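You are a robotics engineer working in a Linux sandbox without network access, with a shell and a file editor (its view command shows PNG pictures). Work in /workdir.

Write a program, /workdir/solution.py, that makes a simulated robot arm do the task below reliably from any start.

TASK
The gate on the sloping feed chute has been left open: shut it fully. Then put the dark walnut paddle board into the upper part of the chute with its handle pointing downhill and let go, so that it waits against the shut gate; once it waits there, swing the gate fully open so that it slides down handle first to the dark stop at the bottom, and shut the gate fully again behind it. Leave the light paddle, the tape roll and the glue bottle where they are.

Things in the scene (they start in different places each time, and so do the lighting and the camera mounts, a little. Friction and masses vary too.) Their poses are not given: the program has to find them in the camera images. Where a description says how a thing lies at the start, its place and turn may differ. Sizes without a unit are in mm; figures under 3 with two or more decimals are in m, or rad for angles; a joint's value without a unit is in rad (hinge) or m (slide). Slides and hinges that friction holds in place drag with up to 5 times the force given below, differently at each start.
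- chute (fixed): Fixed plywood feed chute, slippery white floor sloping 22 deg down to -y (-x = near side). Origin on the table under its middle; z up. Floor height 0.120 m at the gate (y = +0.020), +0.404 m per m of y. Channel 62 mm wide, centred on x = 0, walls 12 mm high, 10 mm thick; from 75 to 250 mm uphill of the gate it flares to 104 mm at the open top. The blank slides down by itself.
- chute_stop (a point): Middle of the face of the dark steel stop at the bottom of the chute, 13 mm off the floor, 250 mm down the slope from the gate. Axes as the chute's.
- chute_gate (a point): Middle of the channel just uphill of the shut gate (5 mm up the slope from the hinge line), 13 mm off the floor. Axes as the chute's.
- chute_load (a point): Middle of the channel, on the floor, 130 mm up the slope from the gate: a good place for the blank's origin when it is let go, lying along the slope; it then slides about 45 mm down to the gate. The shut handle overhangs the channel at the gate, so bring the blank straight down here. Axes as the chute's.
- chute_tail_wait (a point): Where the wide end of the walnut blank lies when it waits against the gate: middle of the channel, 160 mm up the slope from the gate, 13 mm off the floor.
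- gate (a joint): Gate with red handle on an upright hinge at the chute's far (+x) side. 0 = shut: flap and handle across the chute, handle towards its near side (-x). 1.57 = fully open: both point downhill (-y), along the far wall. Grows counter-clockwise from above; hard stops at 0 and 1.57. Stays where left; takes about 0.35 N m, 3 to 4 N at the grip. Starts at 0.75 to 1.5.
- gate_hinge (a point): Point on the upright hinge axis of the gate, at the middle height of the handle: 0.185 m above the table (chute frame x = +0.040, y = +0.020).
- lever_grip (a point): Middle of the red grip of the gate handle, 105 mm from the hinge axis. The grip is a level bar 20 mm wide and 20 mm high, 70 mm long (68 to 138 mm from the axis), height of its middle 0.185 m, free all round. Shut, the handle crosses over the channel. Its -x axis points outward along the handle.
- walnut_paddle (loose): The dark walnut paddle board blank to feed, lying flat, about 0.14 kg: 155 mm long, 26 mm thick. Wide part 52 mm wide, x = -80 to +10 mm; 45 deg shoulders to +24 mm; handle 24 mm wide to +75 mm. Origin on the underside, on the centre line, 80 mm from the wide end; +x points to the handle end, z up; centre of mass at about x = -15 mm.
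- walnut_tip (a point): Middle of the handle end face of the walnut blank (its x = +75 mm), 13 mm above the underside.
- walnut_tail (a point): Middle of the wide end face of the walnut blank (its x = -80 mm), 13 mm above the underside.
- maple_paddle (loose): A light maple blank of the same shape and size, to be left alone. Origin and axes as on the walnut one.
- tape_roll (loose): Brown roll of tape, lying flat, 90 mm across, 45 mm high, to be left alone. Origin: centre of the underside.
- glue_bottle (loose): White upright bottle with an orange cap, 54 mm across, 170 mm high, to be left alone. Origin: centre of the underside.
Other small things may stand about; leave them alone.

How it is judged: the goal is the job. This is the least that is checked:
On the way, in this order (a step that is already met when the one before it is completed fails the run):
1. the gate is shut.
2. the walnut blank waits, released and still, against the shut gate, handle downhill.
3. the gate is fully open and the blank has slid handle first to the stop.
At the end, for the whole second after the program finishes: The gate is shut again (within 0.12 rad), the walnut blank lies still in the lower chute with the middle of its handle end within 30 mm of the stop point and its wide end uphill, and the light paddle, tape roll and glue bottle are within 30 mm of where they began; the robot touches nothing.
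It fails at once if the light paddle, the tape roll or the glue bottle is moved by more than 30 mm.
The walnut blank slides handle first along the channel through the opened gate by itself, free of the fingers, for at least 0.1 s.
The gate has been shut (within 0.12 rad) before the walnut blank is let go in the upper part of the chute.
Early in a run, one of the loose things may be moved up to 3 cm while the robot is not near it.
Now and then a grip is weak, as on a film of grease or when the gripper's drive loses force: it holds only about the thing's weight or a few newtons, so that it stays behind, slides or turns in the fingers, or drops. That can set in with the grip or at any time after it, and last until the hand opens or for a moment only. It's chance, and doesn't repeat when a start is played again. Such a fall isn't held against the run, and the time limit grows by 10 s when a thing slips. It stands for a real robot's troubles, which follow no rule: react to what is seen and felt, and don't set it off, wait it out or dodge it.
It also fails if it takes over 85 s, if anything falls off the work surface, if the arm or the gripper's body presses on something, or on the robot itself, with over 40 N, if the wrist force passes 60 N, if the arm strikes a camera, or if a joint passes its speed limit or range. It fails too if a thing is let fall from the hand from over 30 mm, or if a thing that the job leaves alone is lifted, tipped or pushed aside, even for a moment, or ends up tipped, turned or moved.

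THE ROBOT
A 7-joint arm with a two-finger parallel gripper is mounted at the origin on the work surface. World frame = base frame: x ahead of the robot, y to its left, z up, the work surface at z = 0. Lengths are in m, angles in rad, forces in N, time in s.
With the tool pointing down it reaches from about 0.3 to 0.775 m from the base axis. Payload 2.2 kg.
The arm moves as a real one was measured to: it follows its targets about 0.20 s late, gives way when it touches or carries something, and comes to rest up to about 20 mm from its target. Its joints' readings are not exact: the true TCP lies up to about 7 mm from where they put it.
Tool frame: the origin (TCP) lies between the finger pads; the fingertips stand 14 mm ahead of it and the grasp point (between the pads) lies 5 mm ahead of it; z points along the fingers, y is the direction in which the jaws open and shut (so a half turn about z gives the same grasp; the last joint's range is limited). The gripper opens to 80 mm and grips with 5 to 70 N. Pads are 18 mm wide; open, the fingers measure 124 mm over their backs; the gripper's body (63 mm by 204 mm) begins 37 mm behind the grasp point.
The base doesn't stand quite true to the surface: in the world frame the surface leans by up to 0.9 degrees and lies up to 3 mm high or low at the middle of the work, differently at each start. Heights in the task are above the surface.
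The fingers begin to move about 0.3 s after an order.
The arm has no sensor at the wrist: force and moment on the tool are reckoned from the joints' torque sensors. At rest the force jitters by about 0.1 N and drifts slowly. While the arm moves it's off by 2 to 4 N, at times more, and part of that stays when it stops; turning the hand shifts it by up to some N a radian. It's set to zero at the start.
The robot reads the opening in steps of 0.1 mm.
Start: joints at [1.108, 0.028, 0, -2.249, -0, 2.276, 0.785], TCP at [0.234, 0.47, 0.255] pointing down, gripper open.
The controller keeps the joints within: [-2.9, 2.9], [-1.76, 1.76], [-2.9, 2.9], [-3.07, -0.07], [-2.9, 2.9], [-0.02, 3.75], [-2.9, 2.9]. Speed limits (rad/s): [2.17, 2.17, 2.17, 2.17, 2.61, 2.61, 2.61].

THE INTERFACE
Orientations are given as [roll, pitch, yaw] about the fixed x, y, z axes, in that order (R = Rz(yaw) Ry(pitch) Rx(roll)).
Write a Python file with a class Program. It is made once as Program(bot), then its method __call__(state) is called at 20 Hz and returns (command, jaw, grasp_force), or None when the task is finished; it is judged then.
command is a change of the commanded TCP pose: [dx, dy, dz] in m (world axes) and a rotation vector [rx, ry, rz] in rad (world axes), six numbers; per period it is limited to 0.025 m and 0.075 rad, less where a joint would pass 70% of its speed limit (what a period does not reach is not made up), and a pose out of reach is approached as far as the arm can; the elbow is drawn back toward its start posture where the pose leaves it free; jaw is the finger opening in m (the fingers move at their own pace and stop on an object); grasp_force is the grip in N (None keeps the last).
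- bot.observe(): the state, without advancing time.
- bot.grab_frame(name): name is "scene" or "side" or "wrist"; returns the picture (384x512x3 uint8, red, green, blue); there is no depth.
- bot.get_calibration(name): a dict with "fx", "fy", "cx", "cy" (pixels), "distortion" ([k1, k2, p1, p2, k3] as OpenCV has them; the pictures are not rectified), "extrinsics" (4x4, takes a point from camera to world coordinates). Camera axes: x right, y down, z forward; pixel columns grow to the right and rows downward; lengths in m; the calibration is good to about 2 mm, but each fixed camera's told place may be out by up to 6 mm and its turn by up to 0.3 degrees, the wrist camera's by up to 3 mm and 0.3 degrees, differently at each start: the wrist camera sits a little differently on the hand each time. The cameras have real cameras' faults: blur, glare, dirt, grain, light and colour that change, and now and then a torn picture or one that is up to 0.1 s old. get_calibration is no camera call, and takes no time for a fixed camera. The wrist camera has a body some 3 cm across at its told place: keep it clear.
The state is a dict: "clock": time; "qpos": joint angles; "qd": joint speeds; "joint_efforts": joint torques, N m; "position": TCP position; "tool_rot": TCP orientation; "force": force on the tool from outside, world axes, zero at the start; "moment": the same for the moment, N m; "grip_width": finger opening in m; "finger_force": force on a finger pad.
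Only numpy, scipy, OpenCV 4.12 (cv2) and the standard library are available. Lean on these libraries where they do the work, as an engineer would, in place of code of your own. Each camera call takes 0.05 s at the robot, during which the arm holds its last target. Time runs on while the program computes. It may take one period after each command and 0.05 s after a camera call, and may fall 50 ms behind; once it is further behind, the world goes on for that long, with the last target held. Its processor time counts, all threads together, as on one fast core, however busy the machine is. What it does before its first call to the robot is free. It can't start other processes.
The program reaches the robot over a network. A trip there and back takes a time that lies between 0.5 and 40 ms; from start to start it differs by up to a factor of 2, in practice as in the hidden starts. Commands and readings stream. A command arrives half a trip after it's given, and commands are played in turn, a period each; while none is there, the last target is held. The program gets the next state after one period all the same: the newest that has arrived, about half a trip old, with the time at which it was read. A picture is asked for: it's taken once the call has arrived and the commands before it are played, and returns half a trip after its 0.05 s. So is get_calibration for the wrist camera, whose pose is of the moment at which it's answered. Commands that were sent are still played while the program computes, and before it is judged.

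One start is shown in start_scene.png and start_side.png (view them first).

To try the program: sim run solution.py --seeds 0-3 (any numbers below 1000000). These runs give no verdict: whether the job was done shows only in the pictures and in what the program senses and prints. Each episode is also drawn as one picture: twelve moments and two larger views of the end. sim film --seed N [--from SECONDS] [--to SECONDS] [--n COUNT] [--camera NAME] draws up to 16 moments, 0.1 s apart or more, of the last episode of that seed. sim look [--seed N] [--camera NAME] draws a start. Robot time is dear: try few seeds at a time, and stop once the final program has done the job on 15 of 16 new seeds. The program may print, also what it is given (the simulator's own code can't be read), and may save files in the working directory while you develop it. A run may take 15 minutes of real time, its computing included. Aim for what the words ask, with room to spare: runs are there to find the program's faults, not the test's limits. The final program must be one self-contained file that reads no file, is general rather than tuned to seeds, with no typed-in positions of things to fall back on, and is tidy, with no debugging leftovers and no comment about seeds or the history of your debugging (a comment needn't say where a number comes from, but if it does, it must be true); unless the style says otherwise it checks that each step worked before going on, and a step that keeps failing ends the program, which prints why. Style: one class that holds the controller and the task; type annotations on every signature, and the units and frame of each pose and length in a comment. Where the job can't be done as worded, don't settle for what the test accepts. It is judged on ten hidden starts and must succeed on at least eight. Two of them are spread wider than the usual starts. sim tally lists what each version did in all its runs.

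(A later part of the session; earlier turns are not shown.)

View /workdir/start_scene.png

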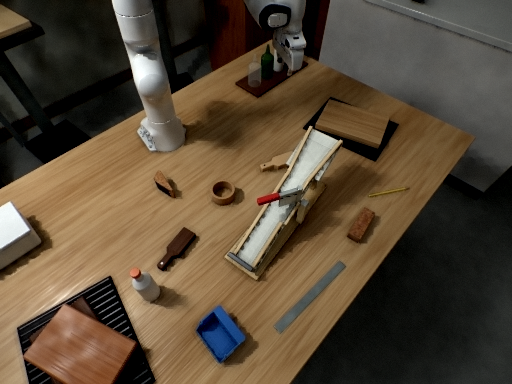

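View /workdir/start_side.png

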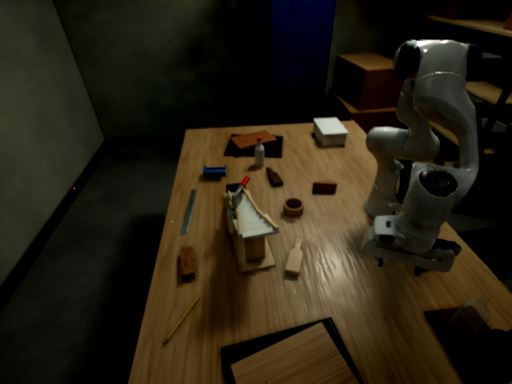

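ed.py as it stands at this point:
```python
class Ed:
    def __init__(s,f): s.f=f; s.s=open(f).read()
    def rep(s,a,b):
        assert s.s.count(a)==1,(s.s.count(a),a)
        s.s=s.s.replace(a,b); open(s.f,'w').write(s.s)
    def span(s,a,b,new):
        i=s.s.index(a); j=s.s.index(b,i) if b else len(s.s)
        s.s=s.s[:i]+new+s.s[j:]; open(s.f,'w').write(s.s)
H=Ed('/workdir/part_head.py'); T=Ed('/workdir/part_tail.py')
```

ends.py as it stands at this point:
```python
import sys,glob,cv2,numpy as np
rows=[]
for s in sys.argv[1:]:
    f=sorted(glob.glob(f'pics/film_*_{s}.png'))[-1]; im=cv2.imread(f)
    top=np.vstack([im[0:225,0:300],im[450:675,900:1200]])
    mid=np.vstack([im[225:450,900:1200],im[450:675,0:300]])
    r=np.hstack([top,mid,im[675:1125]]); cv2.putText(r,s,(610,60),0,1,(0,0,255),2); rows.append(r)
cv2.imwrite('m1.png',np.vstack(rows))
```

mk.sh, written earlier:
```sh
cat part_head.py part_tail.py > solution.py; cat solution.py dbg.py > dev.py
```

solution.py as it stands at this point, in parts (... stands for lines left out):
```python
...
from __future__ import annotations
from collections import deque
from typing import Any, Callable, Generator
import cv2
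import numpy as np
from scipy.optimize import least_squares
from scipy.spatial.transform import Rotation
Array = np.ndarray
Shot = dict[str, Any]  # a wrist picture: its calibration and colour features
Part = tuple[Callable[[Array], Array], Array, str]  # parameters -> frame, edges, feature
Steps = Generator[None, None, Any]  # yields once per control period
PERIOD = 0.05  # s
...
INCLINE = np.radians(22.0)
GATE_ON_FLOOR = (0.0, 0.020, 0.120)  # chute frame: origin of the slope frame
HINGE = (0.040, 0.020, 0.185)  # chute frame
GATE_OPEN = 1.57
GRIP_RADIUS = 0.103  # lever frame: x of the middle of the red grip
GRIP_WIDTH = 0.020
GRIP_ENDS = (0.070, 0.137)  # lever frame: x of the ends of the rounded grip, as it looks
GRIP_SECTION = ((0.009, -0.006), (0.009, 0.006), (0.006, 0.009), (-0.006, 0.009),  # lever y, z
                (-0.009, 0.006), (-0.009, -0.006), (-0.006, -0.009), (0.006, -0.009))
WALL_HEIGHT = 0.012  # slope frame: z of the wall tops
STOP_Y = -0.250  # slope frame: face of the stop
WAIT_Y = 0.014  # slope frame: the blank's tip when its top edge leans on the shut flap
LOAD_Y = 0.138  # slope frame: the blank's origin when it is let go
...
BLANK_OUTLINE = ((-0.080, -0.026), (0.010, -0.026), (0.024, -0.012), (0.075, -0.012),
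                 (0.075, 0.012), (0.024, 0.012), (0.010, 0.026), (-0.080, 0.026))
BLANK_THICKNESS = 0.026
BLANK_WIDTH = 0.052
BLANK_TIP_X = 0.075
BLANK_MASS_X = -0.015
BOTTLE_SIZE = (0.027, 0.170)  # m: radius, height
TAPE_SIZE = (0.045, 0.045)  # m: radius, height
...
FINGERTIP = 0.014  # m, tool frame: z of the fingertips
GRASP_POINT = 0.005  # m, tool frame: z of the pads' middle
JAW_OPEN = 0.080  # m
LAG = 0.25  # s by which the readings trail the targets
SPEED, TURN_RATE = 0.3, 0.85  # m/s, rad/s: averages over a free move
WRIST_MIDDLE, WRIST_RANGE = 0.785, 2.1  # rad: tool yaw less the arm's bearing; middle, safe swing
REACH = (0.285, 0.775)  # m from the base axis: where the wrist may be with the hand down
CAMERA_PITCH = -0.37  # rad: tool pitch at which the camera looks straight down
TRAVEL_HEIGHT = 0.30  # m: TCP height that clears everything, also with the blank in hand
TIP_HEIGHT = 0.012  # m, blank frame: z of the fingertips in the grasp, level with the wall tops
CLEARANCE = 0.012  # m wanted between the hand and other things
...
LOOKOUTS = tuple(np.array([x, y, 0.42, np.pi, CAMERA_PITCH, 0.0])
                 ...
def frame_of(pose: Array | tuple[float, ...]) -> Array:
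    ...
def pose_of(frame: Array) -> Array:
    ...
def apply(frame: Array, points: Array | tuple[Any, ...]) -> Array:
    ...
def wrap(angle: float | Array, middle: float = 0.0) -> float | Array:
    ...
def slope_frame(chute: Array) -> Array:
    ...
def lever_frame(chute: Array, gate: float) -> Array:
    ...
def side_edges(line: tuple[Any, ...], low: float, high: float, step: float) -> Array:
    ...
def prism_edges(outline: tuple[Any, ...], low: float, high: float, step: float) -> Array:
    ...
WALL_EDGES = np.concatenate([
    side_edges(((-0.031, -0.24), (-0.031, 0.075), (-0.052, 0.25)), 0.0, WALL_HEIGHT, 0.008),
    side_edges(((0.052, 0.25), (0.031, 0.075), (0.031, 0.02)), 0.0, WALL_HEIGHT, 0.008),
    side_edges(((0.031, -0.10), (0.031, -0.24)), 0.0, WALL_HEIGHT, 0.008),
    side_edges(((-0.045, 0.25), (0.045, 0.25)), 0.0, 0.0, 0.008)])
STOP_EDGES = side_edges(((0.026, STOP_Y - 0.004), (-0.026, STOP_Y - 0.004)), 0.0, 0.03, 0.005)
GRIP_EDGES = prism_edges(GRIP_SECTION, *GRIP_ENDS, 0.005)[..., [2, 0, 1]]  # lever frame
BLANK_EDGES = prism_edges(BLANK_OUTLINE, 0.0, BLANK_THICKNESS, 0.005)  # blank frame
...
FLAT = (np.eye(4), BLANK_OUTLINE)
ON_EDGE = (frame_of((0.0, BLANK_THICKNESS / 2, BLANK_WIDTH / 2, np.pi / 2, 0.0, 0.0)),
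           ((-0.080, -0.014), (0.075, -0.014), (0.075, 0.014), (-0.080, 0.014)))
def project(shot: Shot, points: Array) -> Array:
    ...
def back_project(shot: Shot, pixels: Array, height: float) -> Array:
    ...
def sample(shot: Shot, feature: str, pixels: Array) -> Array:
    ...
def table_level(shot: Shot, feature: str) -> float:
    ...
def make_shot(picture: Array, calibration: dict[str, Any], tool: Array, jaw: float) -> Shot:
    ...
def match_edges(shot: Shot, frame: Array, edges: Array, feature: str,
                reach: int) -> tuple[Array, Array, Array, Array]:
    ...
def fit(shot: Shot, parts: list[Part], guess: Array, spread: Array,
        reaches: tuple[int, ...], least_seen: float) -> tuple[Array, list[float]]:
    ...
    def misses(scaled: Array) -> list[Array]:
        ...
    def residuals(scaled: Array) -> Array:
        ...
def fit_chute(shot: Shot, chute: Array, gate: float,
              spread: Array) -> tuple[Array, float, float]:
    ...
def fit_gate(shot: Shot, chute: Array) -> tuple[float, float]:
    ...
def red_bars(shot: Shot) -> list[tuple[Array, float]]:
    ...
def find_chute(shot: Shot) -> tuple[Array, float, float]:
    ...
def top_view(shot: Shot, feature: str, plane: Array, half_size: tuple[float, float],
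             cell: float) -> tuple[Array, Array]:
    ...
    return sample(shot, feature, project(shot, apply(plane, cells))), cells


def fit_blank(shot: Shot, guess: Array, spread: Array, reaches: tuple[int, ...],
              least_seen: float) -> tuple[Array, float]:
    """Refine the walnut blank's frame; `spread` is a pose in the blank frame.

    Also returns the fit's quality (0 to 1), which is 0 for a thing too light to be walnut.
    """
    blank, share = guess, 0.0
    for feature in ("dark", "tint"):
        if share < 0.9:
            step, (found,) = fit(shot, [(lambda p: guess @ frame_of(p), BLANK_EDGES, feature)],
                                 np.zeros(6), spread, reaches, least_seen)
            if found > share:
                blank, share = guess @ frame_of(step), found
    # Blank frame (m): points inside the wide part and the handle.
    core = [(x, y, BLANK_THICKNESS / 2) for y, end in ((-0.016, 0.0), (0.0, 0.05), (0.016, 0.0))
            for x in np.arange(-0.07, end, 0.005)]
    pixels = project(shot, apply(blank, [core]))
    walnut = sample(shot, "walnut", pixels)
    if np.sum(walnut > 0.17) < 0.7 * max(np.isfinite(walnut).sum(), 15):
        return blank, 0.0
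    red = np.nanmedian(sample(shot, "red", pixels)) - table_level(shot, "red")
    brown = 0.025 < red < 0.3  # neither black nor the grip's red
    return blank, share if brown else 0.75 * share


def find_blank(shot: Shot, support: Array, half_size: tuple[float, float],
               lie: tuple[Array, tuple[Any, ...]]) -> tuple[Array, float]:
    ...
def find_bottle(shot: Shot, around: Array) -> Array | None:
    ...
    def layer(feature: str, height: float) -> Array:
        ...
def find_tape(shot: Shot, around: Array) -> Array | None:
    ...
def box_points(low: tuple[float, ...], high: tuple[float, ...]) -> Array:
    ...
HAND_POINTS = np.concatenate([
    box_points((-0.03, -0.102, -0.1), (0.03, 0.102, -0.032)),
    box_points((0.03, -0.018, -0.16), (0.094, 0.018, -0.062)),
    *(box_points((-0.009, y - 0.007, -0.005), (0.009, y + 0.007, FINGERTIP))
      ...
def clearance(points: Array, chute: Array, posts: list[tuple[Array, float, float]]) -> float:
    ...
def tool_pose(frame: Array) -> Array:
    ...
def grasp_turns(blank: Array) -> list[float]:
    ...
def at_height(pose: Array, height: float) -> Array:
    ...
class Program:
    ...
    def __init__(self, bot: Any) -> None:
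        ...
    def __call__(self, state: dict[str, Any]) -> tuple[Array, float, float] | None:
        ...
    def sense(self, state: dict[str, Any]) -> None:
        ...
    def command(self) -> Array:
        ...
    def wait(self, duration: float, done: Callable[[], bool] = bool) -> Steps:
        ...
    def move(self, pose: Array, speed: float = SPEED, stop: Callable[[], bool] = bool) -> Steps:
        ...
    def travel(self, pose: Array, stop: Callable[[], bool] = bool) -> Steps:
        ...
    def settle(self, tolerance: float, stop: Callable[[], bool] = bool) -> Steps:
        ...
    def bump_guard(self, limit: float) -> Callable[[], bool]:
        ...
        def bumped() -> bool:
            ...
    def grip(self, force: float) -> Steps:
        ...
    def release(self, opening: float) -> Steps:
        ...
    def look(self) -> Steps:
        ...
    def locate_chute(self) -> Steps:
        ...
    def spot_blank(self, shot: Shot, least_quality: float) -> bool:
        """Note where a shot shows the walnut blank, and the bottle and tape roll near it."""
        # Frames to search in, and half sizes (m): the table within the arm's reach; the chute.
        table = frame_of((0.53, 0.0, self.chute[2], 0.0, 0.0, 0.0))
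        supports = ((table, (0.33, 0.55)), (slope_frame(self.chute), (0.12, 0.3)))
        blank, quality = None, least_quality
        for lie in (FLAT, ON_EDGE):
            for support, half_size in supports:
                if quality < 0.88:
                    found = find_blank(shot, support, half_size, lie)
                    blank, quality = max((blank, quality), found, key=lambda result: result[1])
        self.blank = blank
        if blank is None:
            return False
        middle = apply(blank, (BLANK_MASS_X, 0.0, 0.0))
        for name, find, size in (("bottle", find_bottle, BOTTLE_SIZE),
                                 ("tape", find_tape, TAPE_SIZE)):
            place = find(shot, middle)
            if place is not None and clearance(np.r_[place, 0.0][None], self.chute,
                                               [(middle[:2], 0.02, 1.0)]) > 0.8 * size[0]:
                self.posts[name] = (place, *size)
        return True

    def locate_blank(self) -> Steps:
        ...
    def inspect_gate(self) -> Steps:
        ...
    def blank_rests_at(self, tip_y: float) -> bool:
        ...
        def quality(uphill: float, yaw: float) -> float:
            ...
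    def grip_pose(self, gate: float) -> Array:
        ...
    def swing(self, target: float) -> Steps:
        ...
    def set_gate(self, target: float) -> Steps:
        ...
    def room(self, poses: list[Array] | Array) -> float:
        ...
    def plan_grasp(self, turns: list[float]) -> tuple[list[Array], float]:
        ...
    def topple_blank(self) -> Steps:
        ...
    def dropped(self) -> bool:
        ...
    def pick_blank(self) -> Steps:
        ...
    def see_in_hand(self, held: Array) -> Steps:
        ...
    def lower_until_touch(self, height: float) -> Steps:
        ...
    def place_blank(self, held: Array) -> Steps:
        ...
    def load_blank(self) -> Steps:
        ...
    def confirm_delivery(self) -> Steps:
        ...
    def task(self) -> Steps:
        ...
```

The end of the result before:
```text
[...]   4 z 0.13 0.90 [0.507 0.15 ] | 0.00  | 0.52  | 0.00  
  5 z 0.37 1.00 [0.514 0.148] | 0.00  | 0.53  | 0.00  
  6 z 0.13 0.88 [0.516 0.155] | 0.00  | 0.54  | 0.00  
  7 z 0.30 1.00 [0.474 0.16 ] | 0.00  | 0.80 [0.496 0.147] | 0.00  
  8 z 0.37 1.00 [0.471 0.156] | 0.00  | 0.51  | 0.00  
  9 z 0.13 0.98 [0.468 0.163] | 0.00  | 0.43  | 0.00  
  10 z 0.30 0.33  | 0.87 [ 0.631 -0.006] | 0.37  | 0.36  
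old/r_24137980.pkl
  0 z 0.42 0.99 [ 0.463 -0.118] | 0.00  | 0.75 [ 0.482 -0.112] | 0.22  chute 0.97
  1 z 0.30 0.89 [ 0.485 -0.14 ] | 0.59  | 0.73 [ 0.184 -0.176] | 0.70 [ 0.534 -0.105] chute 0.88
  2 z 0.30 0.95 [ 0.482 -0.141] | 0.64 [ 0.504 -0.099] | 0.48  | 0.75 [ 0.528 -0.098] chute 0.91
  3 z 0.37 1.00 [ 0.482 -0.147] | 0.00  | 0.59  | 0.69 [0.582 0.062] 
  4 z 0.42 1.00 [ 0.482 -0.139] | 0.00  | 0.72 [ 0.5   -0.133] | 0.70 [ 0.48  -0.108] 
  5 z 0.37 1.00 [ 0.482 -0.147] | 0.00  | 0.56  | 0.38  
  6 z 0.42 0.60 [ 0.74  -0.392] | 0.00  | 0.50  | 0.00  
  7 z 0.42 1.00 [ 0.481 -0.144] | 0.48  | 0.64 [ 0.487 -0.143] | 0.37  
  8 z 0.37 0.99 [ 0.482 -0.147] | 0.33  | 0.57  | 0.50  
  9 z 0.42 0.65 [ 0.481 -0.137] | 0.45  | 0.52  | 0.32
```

```bash
cd /workdir && python3 - <<'E'
from ed import *
T.span('        blank, quality = None, least_quality\n','        middle = apply(blank, (BLANK_MASS_X','''        blank, best = None, least_quality
        for lie, doubt in ((FLAT, 0.0), (ON_EDGE, 0.1)):  # on edge, its outline tells less
            for support, half_size in supports:
                if best < 0.88:
                    found, quality = find_blank(shot, support, half_size, lie)
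                    if quality - doubt > best:
                        blank, best = found, quality - doubt
        self.blank = blank
        if blank is None:
            return False
''')
H.rep("which is 0 for a thing too light to be walnut.","which is 0 for a thing without walnut's colour.")
E
sh mk.sh; awk 'length>100' solution.py; sed -n '/^def fit_blank/,/^def find_bottle/p' solution.py; md5sum solution.py; sim run solution.py --seeds 305,400-402 | grep -v drawn && python3 ends.py 305 400 401 402
```

View /workdir/m1.png

```text
def fit_blank(shot: Shot, guess: Array, spread: Array, reaches: tuple[int, ...],
              least_seen: float) -> tuple[Array, float]:
    """Refine the walnut blank's frame; `spread` is a pose in the blank frame.

    Also returns the fit's quality (0 to 1), which is 0 for a thing without walnut's colour.
    """
    blank, share = guess, 0.0
    for feature in ("dark", "tint"):
        if share < 0.9:
            step, (found,) = fit(shot, [(lambda p: guess @ frame_of(p), BLANK_EDGES, feature)],
                                 np.zeros(6), spread, reaches, least_seen)
            if found > share:
                blank, share = guess @ frame_of(step), found
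    # Blank frame (m): points inside the wide part and the handle.
    core = [(x, y, BLANK_THICKNESS / 2) for y, end in ((-0.016, 0.0), (0.0, 0.05), (0.016, 0.0))
            for x in np.arange(-0.07, end, 0.005)]
    pixels = project(shot, apply(blank, [core]))
    walnut = sample(shot, "walnut", pixels)
    if np.sum(walnut > 0.17) < 0.7 * max(np.isfinite(walnut).sum(), 15):
        return blank, 0.0
    red = np.nanmedian(sample(shot, "red", pixels)) - table_level(shot, "red")
    brown = 0.025 < red < 0.3  # neither black nor the grip's red
    return blank, share if brown else 0.75 * share


def find_blank(shot: Shot, support: Array, half_size: tuple[float, float],
               lie: tuple[Array, tuple[Any, ...]]) -> tuple[Array, float]:
    """Frame and fit quality of the walnut blank lying FLAT or ON_EDGE on a frame's xy plane.

    `half_size` (m, that frame) bounds the search.
    """
    cell = 0.005  # m
    rest, footprint = lie
    plane = support @ frame_of((0, 0, rest[2, 3] + BLANK_THICKNESS / 2, 0, 0, 0))
    walnut, cells = top_view(shot, "walnut", plane, half_size, cell)
    walnut = np.maximum(np.nan_to_num(walnut), 0.0)
    wider = cv2.getStructuringElement(cv2.MORPH_ELLIPSE, (21, 21))  # than the blank: mats, boards
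    walnut = np.minimum(cv2.morphologyEx(walnut, cv2.MORPH_TOPHAT, wider), 0.4)
    yaws = np.radians(np.arange(0, 360, 10))
    scores = []
    for yaw in yaws:
        corners = apply(frame_of((0, 0, 0, 0, 0, yaw)), np.pad(footprint, ((0, 0), (0, 1))))
        inside = cv2.fillPoly(np.zeros((45, 45), np.uint8),
                              [np.int32(16 * (corners[:, :2] / cell + 22))], 1, shift=4)
        ring = cv2.dilate(inside, cv2.getStructuringElement(cv2.MORPH_ELLIPSE, (9, 9))) - inside
        scores.append(cv2.filter2D(walnut, -1, inside / inside.sum() - ring / ring.sum()))
    scores = np.array(scores)
    best = (np.eye(4), 0.0)
    for _ in range(4):
        turn, row, column = np.unravel_index(scores.argmax(), scores.shape)
        if scores[turn, row, column] < 0.06 or best[1] > 0.8:
            break
        guess = support @ frame_of((*cells[row, column], 0, 0, yaws[turn])) @ rest
        spread = np.r_[np.abs((0.015, 0.015, 0.003) @ rest[:3, :3]),
                       np.abs((0.01, 0.01, 0.15) @ rest[:3, :3])]
        best = max(best, fit_blank(shot, guess, spread, (8, 5, 3), 0.9),
                   key=lambda result: result[1])
        same_way = np.abs(wrap(yaws - yaws[turn])) < np.pi / 2
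        scores[same_way, max(row - 10, 0):row + 11, max(column - 10, 0):column + 11] = 0
    return best


def find_bottle(shot: Shot, around: Array) -> Array | None:
a211ff6ddecb5540c9051137347d7250  solution.py
seed 305: ran (51.68 s, 1.46 s of it while the program computed)
  peaks (forces smoothed over 0.04 s; joint_speed as a share of its limit): {'wrist_N': 20.68, 'joint_speed': 0.57}
  printed:
    Done after 49.9 s.
seed 400: ran (50.48 s, 1.48 s of it while the program computed)
  peaks (forces smoothed over 0.04 s; joint_speed as a share of its limit): {'wrist_N': 27.03, 'joint_speed': 0.52}
  printed:
    Done after 48.7 s.
seed 401: ran (52.46 s, 1.11 s of it while the program computed)
  peaks (forces smoothed over 0.04 s; joint_speed as a share of its limit): {'wrist_N': 23.69, 'joint_speed': 0.52}
  printed:
    Done after 50.7 s.
seed 402: ran (52.23 s, 1.18 s of it while the program computed)
  peaks (forces smoothed over 0.04 s; joint_speed as a share of its limit): {'wrist_N': 25.89, 'joint_speed': 0.58}
  printed:
    Done after 50.4 s.
4 run
```

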